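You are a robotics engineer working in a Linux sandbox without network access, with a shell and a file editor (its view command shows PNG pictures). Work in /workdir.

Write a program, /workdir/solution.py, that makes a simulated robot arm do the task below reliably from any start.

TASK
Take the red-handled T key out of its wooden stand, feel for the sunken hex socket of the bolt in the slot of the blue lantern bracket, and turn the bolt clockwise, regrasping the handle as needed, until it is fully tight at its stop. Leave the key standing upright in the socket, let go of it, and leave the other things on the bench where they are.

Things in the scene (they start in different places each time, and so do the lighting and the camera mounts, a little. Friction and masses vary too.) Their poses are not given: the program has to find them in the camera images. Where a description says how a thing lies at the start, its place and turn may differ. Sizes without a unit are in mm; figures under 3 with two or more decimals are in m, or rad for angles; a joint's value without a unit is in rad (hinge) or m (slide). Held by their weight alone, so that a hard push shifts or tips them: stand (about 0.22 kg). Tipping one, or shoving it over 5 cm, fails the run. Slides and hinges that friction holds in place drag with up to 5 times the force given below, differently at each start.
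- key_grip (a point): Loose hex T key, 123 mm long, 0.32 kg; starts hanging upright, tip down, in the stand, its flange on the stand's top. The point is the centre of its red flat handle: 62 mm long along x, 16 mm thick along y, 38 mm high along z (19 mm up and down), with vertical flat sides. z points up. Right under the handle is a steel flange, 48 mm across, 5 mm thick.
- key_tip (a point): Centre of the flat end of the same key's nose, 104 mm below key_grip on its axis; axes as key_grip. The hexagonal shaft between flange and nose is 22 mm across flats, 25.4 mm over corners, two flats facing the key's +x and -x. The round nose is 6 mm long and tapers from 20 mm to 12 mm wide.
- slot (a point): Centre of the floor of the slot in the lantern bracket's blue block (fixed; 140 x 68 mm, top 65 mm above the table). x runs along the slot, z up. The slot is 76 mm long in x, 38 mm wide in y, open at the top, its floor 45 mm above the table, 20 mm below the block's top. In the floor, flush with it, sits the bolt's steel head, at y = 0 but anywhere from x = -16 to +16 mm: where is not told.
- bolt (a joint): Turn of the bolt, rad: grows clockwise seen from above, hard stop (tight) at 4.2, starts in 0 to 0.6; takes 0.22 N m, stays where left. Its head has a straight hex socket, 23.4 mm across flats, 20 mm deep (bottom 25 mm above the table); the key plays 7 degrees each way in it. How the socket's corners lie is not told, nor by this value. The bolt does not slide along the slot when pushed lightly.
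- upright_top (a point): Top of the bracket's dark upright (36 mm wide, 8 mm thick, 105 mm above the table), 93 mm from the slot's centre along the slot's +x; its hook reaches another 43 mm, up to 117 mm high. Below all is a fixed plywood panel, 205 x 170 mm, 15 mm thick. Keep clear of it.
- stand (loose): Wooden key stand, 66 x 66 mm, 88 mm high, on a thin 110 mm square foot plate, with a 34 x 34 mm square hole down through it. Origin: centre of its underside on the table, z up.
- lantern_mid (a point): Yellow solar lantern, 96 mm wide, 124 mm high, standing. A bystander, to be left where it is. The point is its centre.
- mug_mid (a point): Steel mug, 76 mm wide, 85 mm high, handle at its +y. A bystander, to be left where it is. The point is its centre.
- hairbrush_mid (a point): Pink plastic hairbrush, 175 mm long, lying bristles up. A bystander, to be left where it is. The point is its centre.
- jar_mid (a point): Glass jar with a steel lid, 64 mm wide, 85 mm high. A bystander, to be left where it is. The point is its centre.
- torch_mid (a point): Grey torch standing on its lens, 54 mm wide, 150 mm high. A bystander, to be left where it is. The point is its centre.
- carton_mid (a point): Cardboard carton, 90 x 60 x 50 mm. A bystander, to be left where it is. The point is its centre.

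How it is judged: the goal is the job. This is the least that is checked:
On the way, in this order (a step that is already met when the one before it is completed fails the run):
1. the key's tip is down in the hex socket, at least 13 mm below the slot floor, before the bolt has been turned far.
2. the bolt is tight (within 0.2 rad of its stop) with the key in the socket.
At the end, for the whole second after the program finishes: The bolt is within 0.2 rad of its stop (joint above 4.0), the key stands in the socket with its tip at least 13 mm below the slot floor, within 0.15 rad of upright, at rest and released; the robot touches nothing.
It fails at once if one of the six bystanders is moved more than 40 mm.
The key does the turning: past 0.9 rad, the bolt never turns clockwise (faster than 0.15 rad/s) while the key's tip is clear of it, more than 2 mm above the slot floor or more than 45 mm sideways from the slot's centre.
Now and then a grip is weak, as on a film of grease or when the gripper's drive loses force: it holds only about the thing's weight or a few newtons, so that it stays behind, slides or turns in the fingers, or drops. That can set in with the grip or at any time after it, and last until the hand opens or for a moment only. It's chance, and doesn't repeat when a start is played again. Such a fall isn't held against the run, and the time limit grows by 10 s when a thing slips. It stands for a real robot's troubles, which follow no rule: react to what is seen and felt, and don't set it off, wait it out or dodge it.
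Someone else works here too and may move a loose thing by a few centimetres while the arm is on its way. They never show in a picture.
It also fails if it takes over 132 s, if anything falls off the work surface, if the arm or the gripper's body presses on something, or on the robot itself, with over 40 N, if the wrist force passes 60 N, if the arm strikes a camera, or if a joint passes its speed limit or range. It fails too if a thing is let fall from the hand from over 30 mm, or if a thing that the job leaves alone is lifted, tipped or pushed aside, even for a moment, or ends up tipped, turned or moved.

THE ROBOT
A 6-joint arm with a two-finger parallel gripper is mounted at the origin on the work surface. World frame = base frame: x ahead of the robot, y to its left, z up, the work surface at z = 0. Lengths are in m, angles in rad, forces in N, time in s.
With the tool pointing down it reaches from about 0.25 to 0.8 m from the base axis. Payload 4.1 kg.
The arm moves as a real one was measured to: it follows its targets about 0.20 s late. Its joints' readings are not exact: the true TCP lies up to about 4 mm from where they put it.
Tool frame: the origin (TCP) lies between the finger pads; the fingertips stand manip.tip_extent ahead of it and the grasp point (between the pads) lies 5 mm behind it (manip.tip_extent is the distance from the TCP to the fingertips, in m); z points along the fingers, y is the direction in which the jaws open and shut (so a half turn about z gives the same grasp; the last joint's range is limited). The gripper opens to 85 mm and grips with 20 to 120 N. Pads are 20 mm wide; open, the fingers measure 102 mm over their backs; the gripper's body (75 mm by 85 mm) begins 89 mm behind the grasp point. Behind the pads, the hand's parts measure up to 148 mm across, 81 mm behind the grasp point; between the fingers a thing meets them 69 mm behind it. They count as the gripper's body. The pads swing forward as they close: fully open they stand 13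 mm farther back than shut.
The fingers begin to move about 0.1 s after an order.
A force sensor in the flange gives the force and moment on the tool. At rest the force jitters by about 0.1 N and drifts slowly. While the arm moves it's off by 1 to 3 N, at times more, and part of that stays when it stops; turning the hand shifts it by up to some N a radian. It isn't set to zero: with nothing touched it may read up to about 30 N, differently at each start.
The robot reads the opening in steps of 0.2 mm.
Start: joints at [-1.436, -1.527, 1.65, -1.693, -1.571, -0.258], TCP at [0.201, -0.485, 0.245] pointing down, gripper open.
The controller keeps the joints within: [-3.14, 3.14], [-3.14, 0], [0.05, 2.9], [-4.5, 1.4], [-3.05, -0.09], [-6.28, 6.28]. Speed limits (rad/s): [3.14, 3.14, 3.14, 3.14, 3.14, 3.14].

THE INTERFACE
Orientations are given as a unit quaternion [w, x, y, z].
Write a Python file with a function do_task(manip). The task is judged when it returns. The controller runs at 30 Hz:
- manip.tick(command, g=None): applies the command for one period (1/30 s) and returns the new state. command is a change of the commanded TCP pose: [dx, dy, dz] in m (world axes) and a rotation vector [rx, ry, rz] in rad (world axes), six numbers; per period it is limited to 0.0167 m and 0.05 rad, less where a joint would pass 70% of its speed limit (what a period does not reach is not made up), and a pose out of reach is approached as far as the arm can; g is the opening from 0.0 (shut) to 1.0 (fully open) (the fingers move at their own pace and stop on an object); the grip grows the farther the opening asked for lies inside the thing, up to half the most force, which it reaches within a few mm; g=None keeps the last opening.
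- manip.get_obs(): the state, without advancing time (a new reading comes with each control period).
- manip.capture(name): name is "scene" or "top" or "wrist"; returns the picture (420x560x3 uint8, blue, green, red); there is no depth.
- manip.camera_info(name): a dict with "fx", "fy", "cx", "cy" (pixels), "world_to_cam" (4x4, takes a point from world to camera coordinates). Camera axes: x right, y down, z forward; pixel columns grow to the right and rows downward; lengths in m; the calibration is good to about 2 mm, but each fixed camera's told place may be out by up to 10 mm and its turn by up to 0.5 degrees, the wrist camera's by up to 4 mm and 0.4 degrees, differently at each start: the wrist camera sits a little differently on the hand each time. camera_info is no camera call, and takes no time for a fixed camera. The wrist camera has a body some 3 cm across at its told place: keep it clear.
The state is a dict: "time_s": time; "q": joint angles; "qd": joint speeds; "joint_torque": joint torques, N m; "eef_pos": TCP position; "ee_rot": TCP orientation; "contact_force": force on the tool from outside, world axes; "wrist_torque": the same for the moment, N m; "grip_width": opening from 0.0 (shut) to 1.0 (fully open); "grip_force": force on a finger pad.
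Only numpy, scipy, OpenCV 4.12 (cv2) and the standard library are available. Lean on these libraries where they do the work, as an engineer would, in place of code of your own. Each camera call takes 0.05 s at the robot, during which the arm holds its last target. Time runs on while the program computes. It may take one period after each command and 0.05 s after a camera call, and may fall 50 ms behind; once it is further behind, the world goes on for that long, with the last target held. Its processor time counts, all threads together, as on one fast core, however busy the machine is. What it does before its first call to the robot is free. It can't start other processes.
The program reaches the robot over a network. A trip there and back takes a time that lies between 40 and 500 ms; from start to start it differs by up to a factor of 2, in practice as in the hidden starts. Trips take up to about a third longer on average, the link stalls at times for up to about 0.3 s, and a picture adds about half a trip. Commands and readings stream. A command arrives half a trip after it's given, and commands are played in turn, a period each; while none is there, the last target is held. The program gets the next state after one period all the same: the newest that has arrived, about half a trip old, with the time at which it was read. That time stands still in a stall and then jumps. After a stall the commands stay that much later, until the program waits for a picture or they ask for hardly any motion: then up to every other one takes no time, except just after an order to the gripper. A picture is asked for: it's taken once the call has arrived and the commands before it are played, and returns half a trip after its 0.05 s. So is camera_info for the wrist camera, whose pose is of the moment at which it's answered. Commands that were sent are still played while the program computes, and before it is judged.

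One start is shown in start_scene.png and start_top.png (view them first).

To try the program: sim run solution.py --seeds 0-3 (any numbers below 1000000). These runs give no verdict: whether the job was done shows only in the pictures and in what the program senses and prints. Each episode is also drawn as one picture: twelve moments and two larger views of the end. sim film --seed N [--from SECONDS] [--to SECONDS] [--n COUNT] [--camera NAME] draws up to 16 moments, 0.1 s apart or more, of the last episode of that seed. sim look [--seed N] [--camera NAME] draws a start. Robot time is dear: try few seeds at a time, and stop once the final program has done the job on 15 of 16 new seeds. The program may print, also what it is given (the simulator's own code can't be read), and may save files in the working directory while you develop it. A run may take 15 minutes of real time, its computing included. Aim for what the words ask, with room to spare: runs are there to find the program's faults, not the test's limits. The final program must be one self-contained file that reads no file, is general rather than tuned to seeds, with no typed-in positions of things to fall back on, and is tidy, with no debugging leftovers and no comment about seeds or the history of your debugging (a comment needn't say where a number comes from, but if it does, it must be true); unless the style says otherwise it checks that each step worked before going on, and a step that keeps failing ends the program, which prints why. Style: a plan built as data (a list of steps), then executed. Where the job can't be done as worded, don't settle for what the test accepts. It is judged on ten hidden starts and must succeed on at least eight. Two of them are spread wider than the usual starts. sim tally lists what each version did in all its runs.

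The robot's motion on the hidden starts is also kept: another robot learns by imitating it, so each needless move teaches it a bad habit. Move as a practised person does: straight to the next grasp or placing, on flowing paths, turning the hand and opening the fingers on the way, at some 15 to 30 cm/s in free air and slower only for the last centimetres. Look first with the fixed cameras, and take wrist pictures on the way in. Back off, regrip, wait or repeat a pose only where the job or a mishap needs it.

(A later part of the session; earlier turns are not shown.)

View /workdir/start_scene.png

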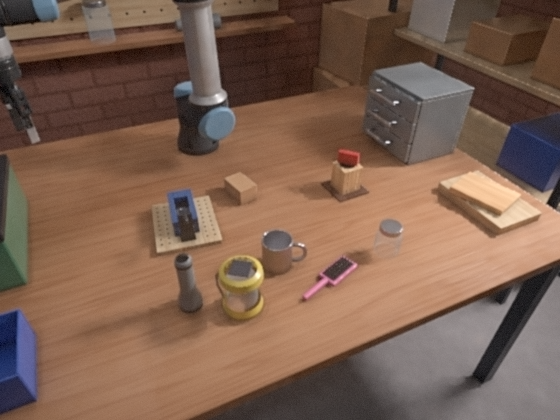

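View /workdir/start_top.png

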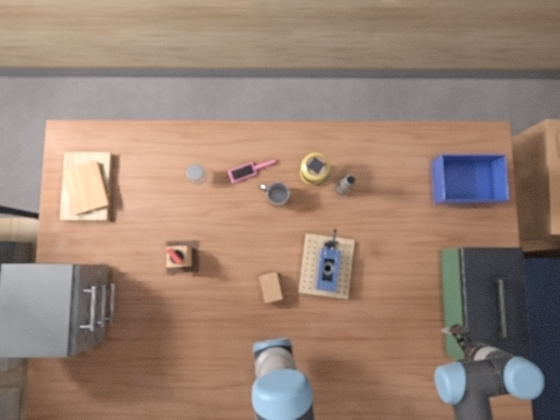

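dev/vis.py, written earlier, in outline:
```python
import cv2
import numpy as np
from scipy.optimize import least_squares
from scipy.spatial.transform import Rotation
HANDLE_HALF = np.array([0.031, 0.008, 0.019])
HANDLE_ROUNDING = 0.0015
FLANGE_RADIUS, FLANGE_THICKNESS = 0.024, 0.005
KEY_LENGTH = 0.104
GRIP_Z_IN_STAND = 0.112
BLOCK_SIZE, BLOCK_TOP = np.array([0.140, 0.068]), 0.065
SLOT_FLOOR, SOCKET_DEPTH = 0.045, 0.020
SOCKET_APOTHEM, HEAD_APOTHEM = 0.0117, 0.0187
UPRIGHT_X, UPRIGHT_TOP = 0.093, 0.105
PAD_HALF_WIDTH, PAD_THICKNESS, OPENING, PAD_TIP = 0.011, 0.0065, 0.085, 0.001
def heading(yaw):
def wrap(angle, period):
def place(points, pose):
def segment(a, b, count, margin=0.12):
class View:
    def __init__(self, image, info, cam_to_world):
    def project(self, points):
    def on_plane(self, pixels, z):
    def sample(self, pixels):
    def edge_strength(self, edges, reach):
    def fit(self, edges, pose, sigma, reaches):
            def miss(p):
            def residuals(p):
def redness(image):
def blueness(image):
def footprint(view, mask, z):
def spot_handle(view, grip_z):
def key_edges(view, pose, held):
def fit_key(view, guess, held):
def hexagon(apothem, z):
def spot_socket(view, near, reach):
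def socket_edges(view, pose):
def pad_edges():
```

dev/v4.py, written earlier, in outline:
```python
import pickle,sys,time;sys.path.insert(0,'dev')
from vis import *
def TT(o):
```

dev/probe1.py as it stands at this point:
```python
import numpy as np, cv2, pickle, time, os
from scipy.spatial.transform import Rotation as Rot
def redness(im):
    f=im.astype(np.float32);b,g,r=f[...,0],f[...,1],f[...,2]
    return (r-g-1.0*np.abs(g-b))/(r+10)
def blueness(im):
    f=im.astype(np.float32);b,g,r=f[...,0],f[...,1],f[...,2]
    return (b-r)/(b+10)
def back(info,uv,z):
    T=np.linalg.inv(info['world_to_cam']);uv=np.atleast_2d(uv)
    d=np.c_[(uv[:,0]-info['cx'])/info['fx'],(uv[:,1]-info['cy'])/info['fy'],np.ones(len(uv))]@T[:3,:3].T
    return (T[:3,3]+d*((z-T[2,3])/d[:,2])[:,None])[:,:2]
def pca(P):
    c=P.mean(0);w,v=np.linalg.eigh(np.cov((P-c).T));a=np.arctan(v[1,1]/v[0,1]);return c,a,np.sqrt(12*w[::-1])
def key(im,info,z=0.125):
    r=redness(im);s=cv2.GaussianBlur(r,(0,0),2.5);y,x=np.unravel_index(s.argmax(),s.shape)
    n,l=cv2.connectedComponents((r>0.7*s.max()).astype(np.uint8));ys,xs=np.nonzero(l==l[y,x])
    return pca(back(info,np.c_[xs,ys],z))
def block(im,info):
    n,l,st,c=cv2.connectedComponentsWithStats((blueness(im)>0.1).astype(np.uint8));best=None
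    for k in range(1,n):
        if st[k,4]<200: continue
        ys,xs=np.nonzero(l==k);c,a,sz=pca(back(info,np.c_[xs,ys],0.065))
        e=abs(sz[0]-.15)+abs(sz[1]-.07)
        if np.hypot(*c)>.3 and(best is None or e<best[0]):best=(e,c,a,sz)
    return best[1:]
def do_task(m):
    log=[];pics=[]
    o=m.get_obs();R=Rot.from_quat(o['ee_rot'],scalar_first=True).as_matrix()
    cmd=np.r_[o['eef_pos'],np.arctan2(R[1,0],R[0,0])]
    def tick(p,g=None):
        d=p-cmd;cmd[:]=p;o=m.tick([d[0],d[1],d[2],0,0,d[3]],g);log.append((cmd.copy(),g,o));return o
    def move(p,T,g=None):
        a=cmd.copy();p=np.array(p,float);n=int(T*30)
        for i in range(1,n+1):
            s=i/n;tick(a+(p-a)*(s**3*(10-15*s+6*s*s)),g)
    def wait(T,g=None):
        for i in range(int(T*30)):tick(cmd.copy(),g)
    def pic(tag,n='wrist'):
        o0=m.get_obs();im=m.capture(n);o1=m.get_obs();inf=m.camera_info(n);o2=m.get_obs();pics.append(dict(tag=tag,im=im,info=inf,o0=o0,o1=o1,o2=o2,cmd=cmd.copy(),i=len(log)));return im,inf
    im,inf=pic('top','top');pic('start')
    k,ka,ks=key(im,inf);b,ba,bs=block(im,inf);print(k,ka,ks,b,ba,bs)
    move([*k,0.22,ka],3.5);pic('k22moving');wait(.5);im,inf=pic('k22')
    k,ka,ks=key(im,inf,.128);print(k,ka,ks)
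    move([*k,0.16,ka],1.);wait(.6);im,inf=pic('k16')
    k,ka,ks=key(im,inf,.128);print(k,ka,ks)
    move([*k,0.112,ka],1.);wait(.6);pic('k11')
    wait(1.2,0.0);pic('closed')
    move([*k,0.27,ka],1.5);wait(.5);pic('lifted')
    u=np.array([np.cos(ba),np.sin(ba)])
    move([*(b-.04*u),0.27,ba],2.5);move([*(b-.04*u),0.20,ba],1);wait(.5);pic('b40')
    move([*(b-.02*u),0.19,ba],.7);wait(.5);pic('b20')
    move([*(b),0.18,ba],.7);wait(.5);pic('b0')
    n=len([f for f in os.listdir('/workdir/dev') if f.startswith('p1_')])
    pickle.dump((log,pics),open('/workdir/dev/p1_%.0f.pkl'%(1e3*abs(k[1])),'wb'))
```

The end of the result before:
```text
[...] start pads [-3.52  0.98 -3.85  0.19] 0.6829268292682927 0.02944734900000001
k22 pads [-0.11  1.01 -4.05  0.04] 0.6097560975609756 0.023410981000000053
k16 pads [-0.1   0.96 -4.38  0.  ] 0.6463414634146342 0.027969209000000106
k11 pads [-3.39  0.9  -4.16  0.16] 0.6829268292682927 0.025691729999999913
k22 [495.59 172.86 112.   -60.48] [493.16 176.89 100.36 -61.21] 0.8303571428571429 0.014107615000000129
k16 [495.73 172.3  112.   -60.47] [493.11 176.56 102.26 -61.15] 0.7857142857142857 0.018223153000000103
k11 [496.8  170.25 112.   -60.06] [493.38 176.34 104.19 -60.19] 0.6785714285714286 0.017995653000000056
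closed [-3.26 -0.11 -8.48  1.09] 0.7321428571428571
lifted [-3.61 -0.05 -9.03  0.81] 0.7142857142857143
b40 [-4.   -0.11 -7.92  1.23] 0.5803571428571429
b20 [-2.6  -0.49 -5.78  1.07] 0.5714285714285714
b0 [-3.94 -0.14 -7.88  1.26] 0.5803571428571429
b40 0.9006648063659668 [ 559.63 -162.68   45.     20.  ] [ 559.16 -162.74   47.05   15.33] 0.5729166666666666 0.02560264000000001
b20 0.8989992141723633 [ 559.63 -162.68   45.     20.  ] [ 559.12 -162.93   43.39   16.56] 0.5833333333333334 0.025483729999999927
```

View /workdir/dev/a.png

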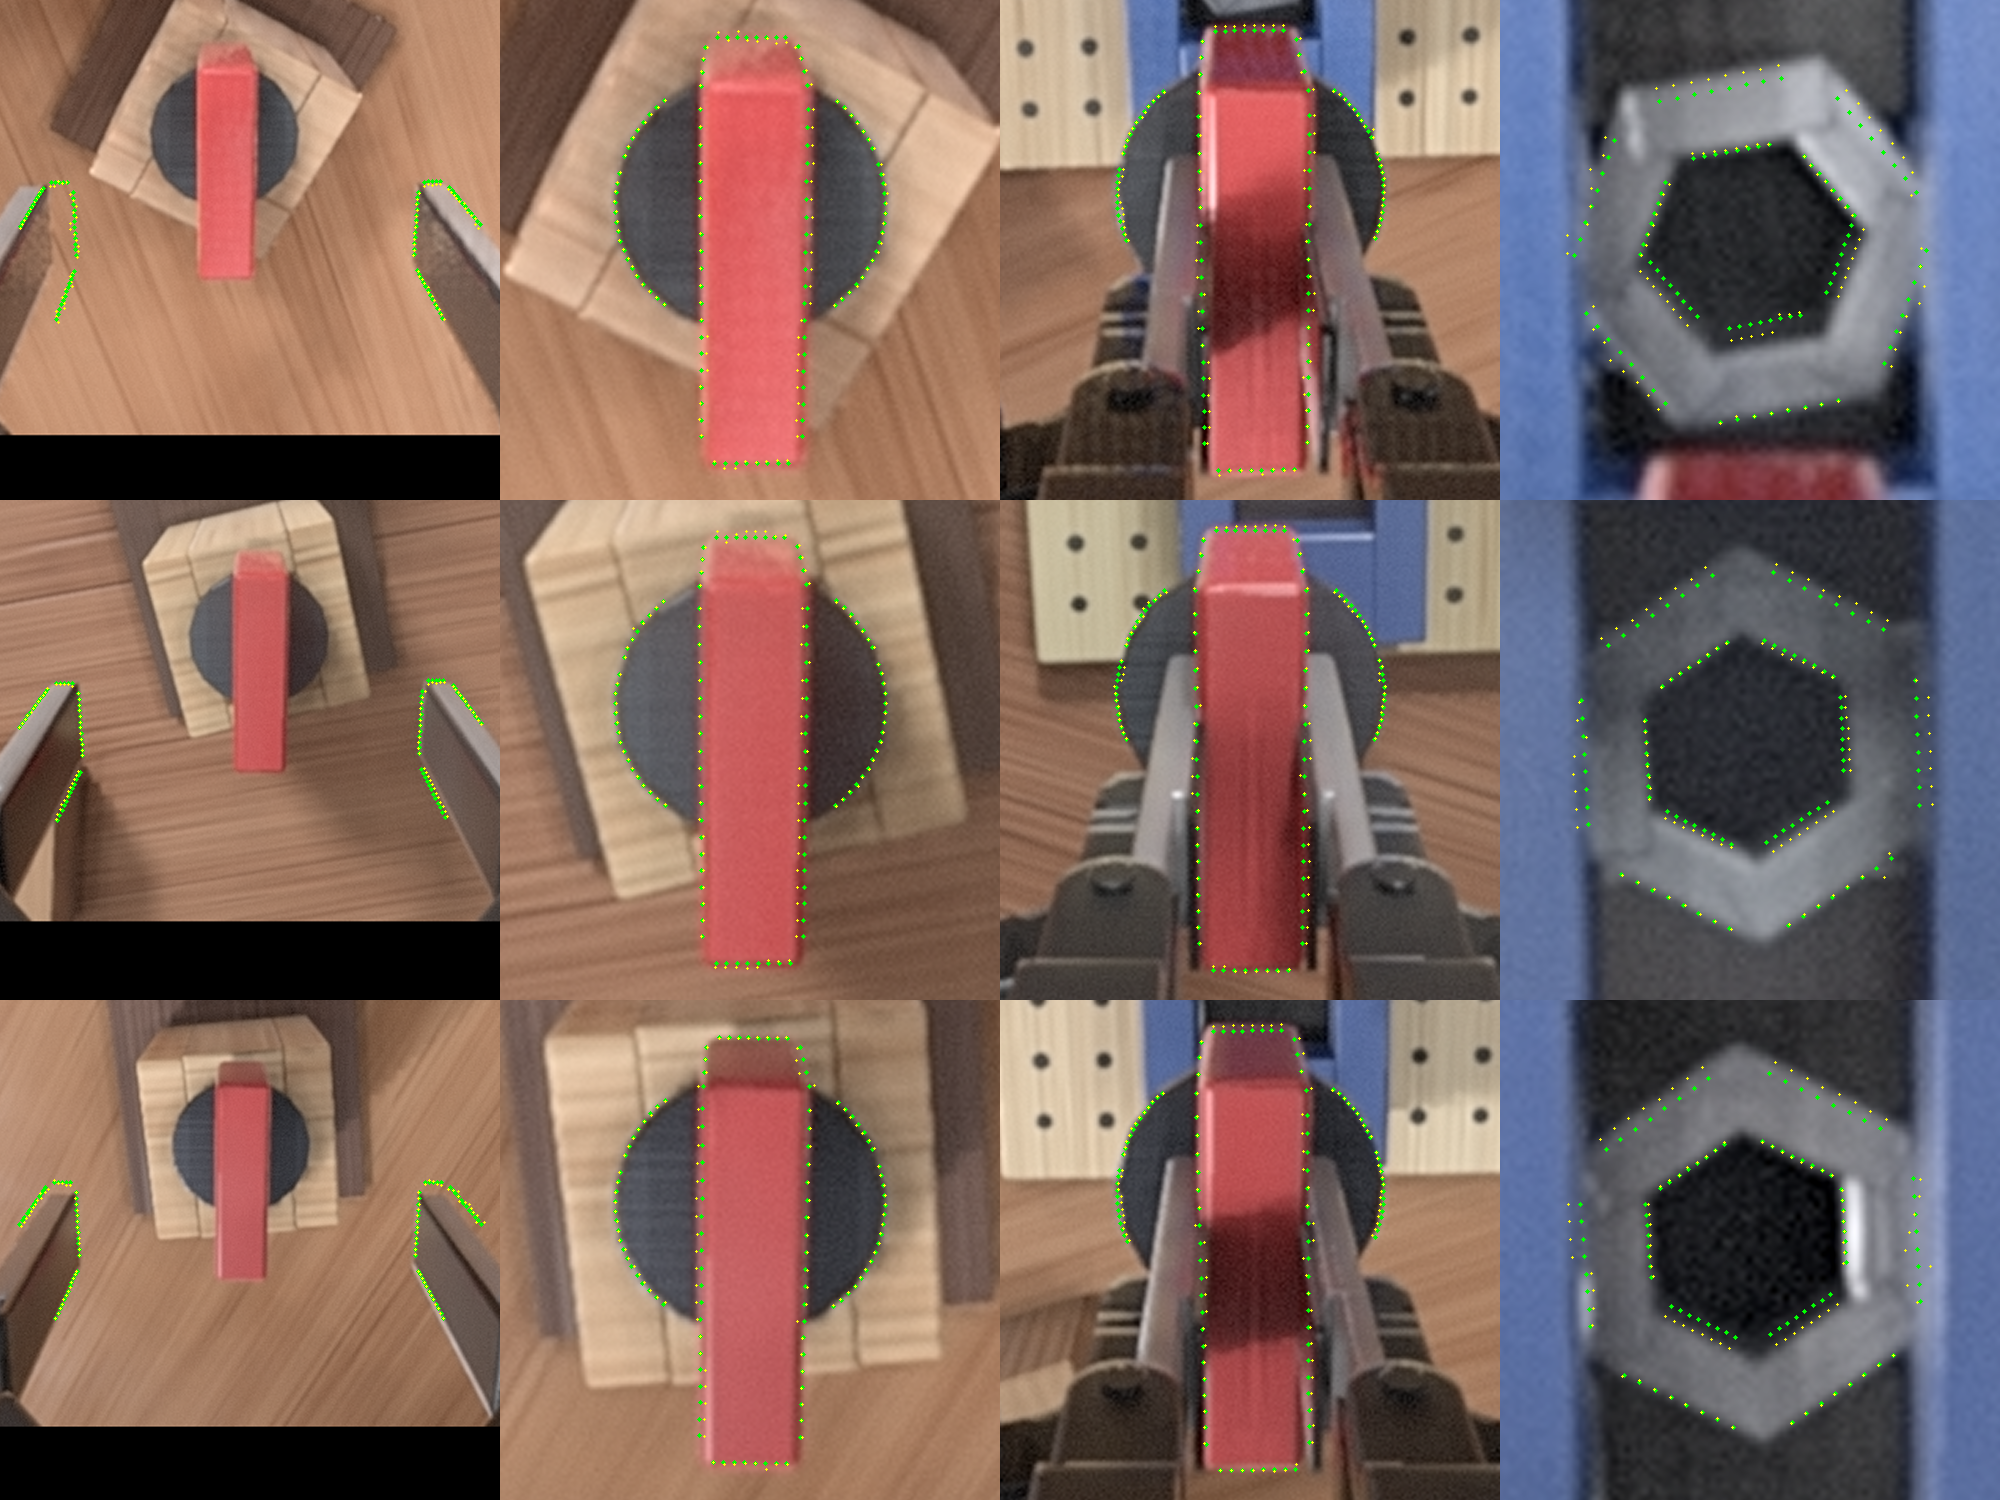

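```bash
cd /workdir; python3 - <<'E'
s=open('dev/probe1.py').read()
i=s.index("    move([*k,0.22,ka],3.5)")
s=s[:i]+'''    def go(dx,dy,z,dyaw,T=1.2):
        a=ba+dyaw;u=np.array([np.cos(a),np.sin(a)]);v=np.array([-u[1],u[0]])
        move([*(b+dx*u+dy*v),z,a],T);wait(.5);o0=m.get_obs();im=m.capture('wrist');pics.append(dict(tag='c',im=im,o1=m.get_obs(),cmd=cmd.copy()))
    go(-.03,0,.26,0,3)
    for a in [(-.03,.09,.2,0),(-.03,-.09,.2,0),(-.09,0,.2,0),(.03,0,.2,0),(-.05,0,.14,0),(-.03,0,.2,1.2),(-.06,0.03,.16,2.2),(-.03,0,.2,.5),(-.03,0,.2,-1.),(-.06,-.02,.17,-2)]:go(*a,1.8)
    pickle.dump((log,pics,b,ba),open('/workdir/dev/p2_%.0f.pkl'%(1e3*abs(k[1])),'wb'))
'''
open('dev/probe2.py','w').write(s)
E
sim run dev/probe2.py --seeds 0-2; ls dev
```

```text
seed 0: ran (33.23 s)
  peaks (forces smoothed over 0.04 s; joint_speed as a share of its limit): {'wrist_N': 0.42, 'joint_speed': 0.5}
  printed:
    [0.41129894 0.34435879] 1.19786727166805 [0.06581224 0.02524901] [ 0.43178238 -0.15286837] -0.40138825376340015 [0.14639147 0.06860077]
seed 1: ran (34.98 s)
  peaks (forces smoothed over 0.04 s; joint_speed as a share of its limit): {'wrist_N': 0.55, 'joint_speed': 0.5}
  printed:
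    [ 0.54096931 -0.23248275] -0.1871302844879463 [0.05536035 0.02622805] [0.40703004 0.10652761] 0.3485131988325121 [0.14813133 0.06488638]
seed 2: ran (37.12 s)
  peaks (forces smoothed over 0.04 s; joint_speed as a share of its limit): {'wrist_N': 0.55, 'joint_speed': 0.5}
  printed:
    [0.49836382 0.17663966] -1.1322527188371414 [0.05152812 0.02645749] [ 0.56563222 -0.1586815 ] -0.33132701416305943 [0.14755848 0.06680325]
seed 0 drawn, picture: /workdir/pics/film_7_0.png
seed 1 drawn, picture: /workdir/pics/film_7_1.png
seed 2 drawn, picture: /workdir/pics/film_7_2.png
3 run
a.png
b.png
fk.py
g.py
p1_173.pkl
p1_249.pkl
p1_341.pkl
p2_177.pkl
p2_232.pkl
p2_344.pkl
probe0.py
probe1.py
probe2.py
s0_0_1081.pkl
t1.py
top
v1.py
v2.py
v3.py
v4.py
vis.py
```

```bash
cd /workdir; cat > dev/ba.py <<'E'
import pickle,sys,time;sys.path.insert(0,'dev')
from vis import *
from v4 import TT
from scipy import ndimage as ndi
from scipy.cluster.hierarchy import fclusterdata
np.set_printoptions(precision=3,suppress=True,linewidth=200)
res={}
for f,name in [('344',0),('232',1),('177',2)]:
    log,pics,b,ba=pickle.load(open('dev/p2_%s.pkl'%f,'rb'))
    info=pics[1]['info'];X=np.linalg.inv(TT(pics[1]['o2']))@np.linalg.inv(info['world_to_cam'])
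    obs=[];Ts=[]
    for k,p in enumerate(pics[2:]):
        g=p['im'][...,1].astype(np.float32);bg=cv2.medianBlur(p['im'][...,1],21).astype(np.float32);d=1-g/(bg+1)
        n,l,st,c=cv2.connectedComponentsWithStats((d>0.35).astype(np.uint8));v=View(p['im'],info,TT(p['o1'])@X);Ts.append(TT(p['o1']))
        for j in range(1,n):
            x,y,w,h,a=st[j]
            if 15<a<130 and abs(w-h)<3 and a>.6*w*h and x>4 and y>4 and x+w<555 and y+h<415:
                W=np.clip(d[y-2:y+h+2,x-2:x+w+2]-.15,0,.35);cy,cx=ndi.center_of_mass(W);uv=np.array([x-2+cx,y-2+cy])
                P=v.on_plane(uv[None],.015)[0];L=place(np.r_[P-b,0],[0,0,0,-ba])
                if abs(L[0])<.13 and .035<abs(L[1])<.1 and bg[y,x]>100:obs.append((k,*uv,*P))
    obs=np.array(obs);lab=fclusterdata(obs[:,3:],.009,'distance',method='average')
    keep=np.array([np.sum(lab==l)>=5 for l in lab]);obs=obs[keep];_,lab=np.unique(lab[keep],return_inverse=True)
    P0=np.array([obs[lab==l,3:].mean(0) for l in range(lab.max()+1)]);Ts=np.array(Ts);Ti=np.linalg.inv(Ts)[obs[:,0].astype(int)]
    for mode in('full','nok'):
      def r(x):
        P=np.c_[x[14:].reshape(-1,2),np.zeros(len(P0))];P[:,2]=x[10]+(P[:,:2]-b)@x[11:13]
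        Pt=np.einsum('nij,nj->ni',Ti[:,:3,:3],P[lab])+Ti[:,:3,3]
        Pc=(Pt-X[:3,3]-x[:3])@(Rotation.from_rotvec(x[3:6]).as_matrix()@X[:3,:3]);u=Pc[:,:2]/Pc[:,2:];r2=(u*u).sum(1,keepdims=True)
        uv=u*(1+x[9]*r2)*info['fx']*(1+x[6])+[info['cx']+x[7],info['cy']+x[8]]
        return np.r_[(uv-obs[:,1:3]).ravel(),(x[10]-.015)*50,x[13],x[9]*(mode=='nok')*1e4,x[7:9]*.05]
      x=least_squares(r,np.r_[np.zeros(10),.015,0,0,0,P0.ravel()],loss='soft_l1',f_scale=.3,x_scale='jac').x
      print(name,mode,len(obs),len(P0),'t',x[:3]*1e3,'rot',np.degrees(x[3:6]),'f',x[6].round(4),'c',x[7:9],'k1',x[9].round(4),'z',x[10].round(4),np.degrees(x[11:13]),'rms',np.median(np.abs(r(x))).round(3))
      if mode=='full':res[name]=x[:13]
pickle.dump(res,open('dev/ba.pkl','wb'))
E
python3 dev/ba.py
```

```text
0 full 354 36 t [ 2.154 -1.502  1.461] rot [-0.389  0.03   1.017] f 0.0001 c [-0.234  0.411] k1 -0.0024 z 0.0153 [-0.071  0.046] rms 0.075
0 nok 354 36 t [ 2.16  -1.503  1.39 ] rot [-0.395  0.075  1.015] f 0.0 c [-0.179  0.047] k1 -0.0 z 0.0153 [-0.077  0.045] rms 0.077
1 full 338 36 t [1.641 2.964 1.333] rot [-0.128  0.033  1.03 ] f 0.0004 c [-0.558  0.332] k1 -0.0022 z 0.0149 [-0.102  0.004] rms 0.065
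1 nok 338 36 t [1.65  2.962 1.273] rot [-0.136  0.078  1.028] f 0.0004 c [-0.492 -0.038] k1 -0.0 z 0.0149 [-0.109  0.006] rms 0.064
2 full 358 36 t [ 3.12  -0.079 -0.308] rot [ 0.092 -0.06   0.741] f -0.0003 c [-0.306  0.36 ] k1 -0.0028 z 0.0153 [-0.118  0.037] rms 0.065
2 nok 358 36 t [ 3.128 -0.081 -0.384] rot [ 0.08  -0.01   0.738] f -0.0004 c [-0.202 -0.051] k1 -0.0 z 0.0153 [-0.122  0.038] rms 0.066
```

```bash
cd /workdir; cat > dev/v5.py <<'E'
import pickle,sys,time;sys.path.insert(0,'dev')
from vis import *
from v4 import TT,mm
np.set_printoptions(precision=2,suppress=True,linewidth=200)
res=pickle.load(open('dev/ba.pkl','rb'))
rows=[]
def rect(v,fn,half,step):
    y,x=np.mgrid[-half:half:step,-half:half:step];im=np.clip(v.sample(v.project(fn(x,y))),0,255).astype(np.uint8)
    return im
def grid(im,half,step,every):
    for k in np.arange(-half,half,every):
        i=int(round((k+half)/step));im[i,::6]=(0,255,0);im[::6,i]=(0,255,0)
    return im
for s,(f,f2) in enumerate([('341','344'),('249','232'),('173','177')]):
    log,pics=pickle.load(open('dev/p1_%s.pkl'%f,'rb'));P={p['tag']:p for p in pics};info=P['start']['info']
    X=np.linalg.inv(TT(P['start']['o2']))@np.linalg.inv(info['world_to_cam']);x=res[s]
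    X[:3,3]+=x[:3];X[:3,:3]=Rotation.from_rotvec(x[3:6]).as_matrix()@X[:3,:3]
    _,c,b,ba=pickle.load(open('dev/p2_%s.pkl'%f2,'rb'))
    ims=np.array([p['im'] for p in c[2:]],np.float32);med=np.median(ims,0)
    cv2.imwrite('dev/med%d.png'%s,med.astype(np.uint8))
    v=View(med,info,X);row=[]
    for side in(-1,1):
        row.append(grid(rect(v,lambda a,b:np.dstack([a,0*a+side*.0425,b-.015]),.025,1e-4),.025,1e-4,.005))
    row.append(grid(rect(v,lambda a,b:np.dstack([0*a+.011,a*1+.045,b-.015]),.025,1e-4),.025,1e-4,.005))
    for t in('k22','k16','k11'):
        v=View(P[t]['im'],info,TT(P[t]['o1'])@X);g=spot_handle(v,.112);p,q=fit_key(v,g[0],False);print(t,mm(g[0]),mm(p),q)
        p,q=v.fit(key_edges(v,p,False),np.r_[p[:2],.112,p[3]],[.01,.01,.00001,.2],(3,2));m,fd,r,w=v.dbg
        print(mm(p),'handle',r[:-48].round(1),'flange',r[-48:].mean(),r[-48:].std())
    p=c[7];v=View(p['im'],info,TT(p['o1'])@X);sc,g=spot_socket(v,b,.04)
    pp,q=v.fit(np.concatenate(hexagon(SOCKET_APOTHEM,0)),g,[.01,.01,.00001,.2],(3,2));print('inner',mm(pp),v.dbg[2].mean()/1.75)
    for a in(.0187,.0197,.0207):
        pp,q=v.fit(np.concatenate(hexagon(a,0)),pp,[.01,.01,.00001,.2],(3,2));print('outer',a,mm(pp),np.median(v.dbg[2])/1.75)
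    row.append(grid(rect(v,lambda a,b:place(np.dstack([a,b,0*a]),pp),.025,1e-4),.025,1e-4,.005))
    rows.append(np.hstack(row))
cv2.imwrite('dev/a.png',np.vstack(rows))
E
python3 dev/v5.py
```

View /workdir/dev/a.png

```text
k22 [408.04 343.08 112.    70.13] [406.56 339.66 104.84  70.14] 0.8660714285714286
[406.94 340.82 112.    70.1 ] handle [-2.1 -2.1 -2.  -2.  -2.  -2.  -2.   1.   0.3  0.5  0.3  0.8  0.8  0.6 -0.2  0.3  0.3  0.6  0.9  0.6 -0.3  0.2  0.5 -0.5  1.   1.   0.5 -0.  -0.2 -0.2 -0.2 -0.2 -0.5 -0.4 -0.2 -0.2 -0.2 -0.2 -0.1
 -0.1 -1.5 -0.5  1.8  0.3  0.1  0.1 -0.4 -1.2  1.   1.8  1.8  1.8  1.8  1.1  1.1  1.1  0.4  0.4  0.2  1.2 -0.4 -0.1  0.1 -0.9] flange -0.7875574602036141 0.5047584826899386
k16 [408.13 343.58 112.    70.28] [406.69 339.64 106.53  69.22] 0.6607142857142857
[407.08 341.54 112.    69.87] handle [-1.8 -1.8 -1.8 -1.8 -1.8 -0.1 -1.8 -1.8  0.7  1.2  1.2  1.2  1.   1.   1.   0.7  1.   0.7  0.8  0.8  0.4  0.2 -0.1  0.2 -0.1  1.7  1.9  2.2 -0.  -0.  -0.  -0.  -0.  -0.3 -0.  -0.3 -0.  -0.3 -0.2
 -0.2 -3.1 -3.8 -2.1 -3.1 -2.6  0.2 -2.6 -0.1 -0.1 -0.1  0.1  0.2  0.2  0.2 -0.1 -0.1  1.6  1.1  2.3  0.1 -1.1 -0.1 -0.1  0.1] flange -0.9194763548477777 0.5597777294292928
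k11 [408.3  344.5  112.    70.29] [406.68 339.95 108.52  69.33] 0.7767857142857143
[406.98 341.3  112.    69.78] handle [-0.2  0.  -0.5 -1.  -1.  -1.  -0.4 -0.7 -0.9  1.1  1.1  0.6  0.8  0.6  0.9  0.9  0.6  0.6  0.6  0.1  0.3  0.3  0.3  0.   0.   0.   1.8  1.8  0.1  0.1 -0.2 -0.2  0.1  0.1 -0.1 -0.1 -0.1 -0.1 -0.1
 -0.9 -1.5 -2.3 -0.  -2.5 -1.8 -0.3 -0.8 -0.5  1.4  1.5  0.5  0.5  0.2 -0.  -0.   1.5  2.   1.5  0.  -0.2 -1.7 -0.2  0.3  0.3] flange -1.0310233378320903 0.5257762175204312
inner [ 415.67 -148.79   45.     45.22] -0.1637249332460405
outer 0.0187 [ 415.16 -149.41   45.     45.56] 0.7433581350860712
outer 0.0197 [ 416.09 -148.8    45.     45.12] 0.01432203517256249
outer 0.0207 [ 416.99 -149.24   45.     44.79] -0.42809369551839016
k22 [ 549.66 -250.88  112.    -10.3 ] [ 547.93 -250.53  105.29  -13.17] 0.8043478260869565
[ 550.23 -250.4   112.    -13.17] handle [ 0.1 -0.  -0.3 -0.6 -0.9 -1.  -0.6 -0.4 -0.4 -0.5 -0.8  0.1 -0.9 -1.5 -0.5 -1.9 -0.9 -1.5 -1.5  1.1  1.2  0.6  0.1 -0.9 -1.5 -2.   1.  -0.1  0.4  0.6  0.3  0.   0.3 -0.   0.4 -1.1 -0.7 -1.4 -2.
 -1.7 -0.8  0.  -0.7 -0.1] flange -0.7167434460229881 0.9339827141815872
k16 [ 551.06 -251.29  112.    -10.26] [ 547.85 -250.46  107.24  -10.09] 0.75
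[ 549.37 -250.54  112.    -10.67] handle [-1.6 -1.7 -1.7 -1.7 -1.7 -1.8 -1.8 -1.8 -1.8  0.4  0.3  0.1 -2.  -2.  -1.8 -2.   0.4 -2.1 -1.9 -2.1  0.4  1.1  1.1  1.3  1.3  1.5  1.2 -0.1 -0.1 -0.1  0.1  0.1  0.   0.  -0.  -0.  -0.1 -0.1 -0.1
  0.1 -0.9 -1.2  1.6  0.8  0.8 -0.5 -2.5  1.  -0.1  0.1  0.1  0.1  0.1  0.   0.   0.   0.5  0.   0.3  0.  -0.6 -0.1 -0.1 -0.6] flange -0.8205599035256895 0.5257328057050457
k11 [ 552.35 -251.36  112.    -10.43] [ 548.02 -250.32  109.45  -10.52] 0.7946428571428571
[ 549.52 -250.54  112.    -10.78] handle [-0.3 -0.3 -0.  -0.3 -2.  -2.  -2.  -2.  -1.   0.5  0.5  0.7 -2.   0.8  0.8  0.5  0.5 -2.   0.3  0.8  1.2  1.5  1.7 -0.  -0.   2.   1.7  1.5  1.7 -0.  -0.  -0.  -0.  -0.2 -0.2  0.  -0.2 -0.2 -0.2
 -0.2 -1.9 -1.4 -1.9 -2.2 -0.2  0.1 -3.2 -1.9  0.1  0.1  0.1  0.1  0.1  0.1  0.1 -0.2  1.   0.3  0.5  0.6 -0.7 -0.2 -0.2  0. ] flange -0.9756625447555836 0.717313101900468
inner [419.96  96.17  45.    52.97] -0.16478753249974948
outer 0.0187 [419.36  96.03  45.    53.67] 1.1107832786914813
outer 0.0197 [420.36  96.15  45.    53.26] 0.04888110456774727
outer 0.0207 [419.47  95.48  45.    52.45] -0.14588236513973563
k22 [496.48 171.76 112.   -61.22] [494.79 174.78 105.19 -61.94] 0.8392857142857143
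[495.58 173.8  112.   -61.72] handle [ 0.   0.  -0.  -0.3 -0.3 -0.1 -1.8  0.6  0.1  0.4  0.3  0.3  0.3  0.3  0.5  0.5  0.2  0.5  0.2  0.2  1.8  1.8  1.7  0.2  0.5  0.2 -0.1 -0.4 -0.4 -0.1 -0.7 -0.4 -0.2 -0.5 -0.5 -0.5 -0.5 -0.6 -0.6
 -0.6  0.   0.3  1.8  1.7  0.2 -0.  -0.3 -0.5  1.8  1.8  1.5  1.7  1.7  1.7  1.7  1.   1.6  1.7  2.2  0.7 -0.9 -0.7 -0.9 -0.7] flange -0.9437297491333863 0.48512803716349934
k16 [496.53 171.55 112.   -61.12] [494.88 174.43 107.04 -61.87] 0.7767857142857143
[495.4  173.68 112.   -61.58] handle [-0.3 -0.1 -0.3 -0.6 -0.6 -0.9 -0.9 -0.9  0.6  0.6  0.6  0.3  0.3 -0.2  0.5  0.   0.3  0.5  0.2  0.2  1.9  1.9  1.9  1.9  0.1  0.1  0.4  0.4 -0.9 -0.9 -0.9 -0.9 -0.9 -1.  -1.  -1.  -1.  -0.5 -0.5
 -0.5  0.1  0.1  0.1  0.1 -0.1 -0.1 -0.2 -0.4  0.4  0.4  0.6  0.4  0.6 -0.1  1.8  1.1  0.8  2.   2.3 -1.7 -0.8 -0.8 -1.2  0.5] flange -1.0375219793459647 0.6112718483660359
k11 [497.28 169.71 112.   -60.68] [495.18 174.17 108.93 -61.12] 0.6964285714285714
[495.75 173.51 112.   -61.83] handle [ 0.3  0.   0.  -0.2 -0.  -0.  -0.  -0.1 -0.3  1.2  0.9  1.1  0.6  0.8  1.1  0.8  0.5  0.8  0.5  0.5  0.1 -0.2 -0.2  2.3 -0.5  2.2  1.2  1.2  1.2  0.2 -0.1 -0.1 -0.2 -0.4 -0.2 -0.2 -0.2 -0.2 -0.
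 -0.3  0.3  0.1  0.1  0.3 -0.2 -0.5 -0.2 -0.7  0.1  0.1 -0.2  1.8  0.3  0.   0.   0.8  2.1  2.1  2.1 -0.4 -1.2 -1.2  0.3  0.5] flange -1.1007365544525012 0.6089258177305926
inner [ 561.36 -163.41   45.     12.41] -0.28598580412572716
outer 0.0187 [ 560.51 -163.2    45.     14.99] 0.12813162439073003
outer 0.0197 [ 561.63 -163.53   45.     14.55] 0.06590814161321654
outer 0.0207 [ 561.51 -163.78   45.     20.24] -0.5260285956348095
```

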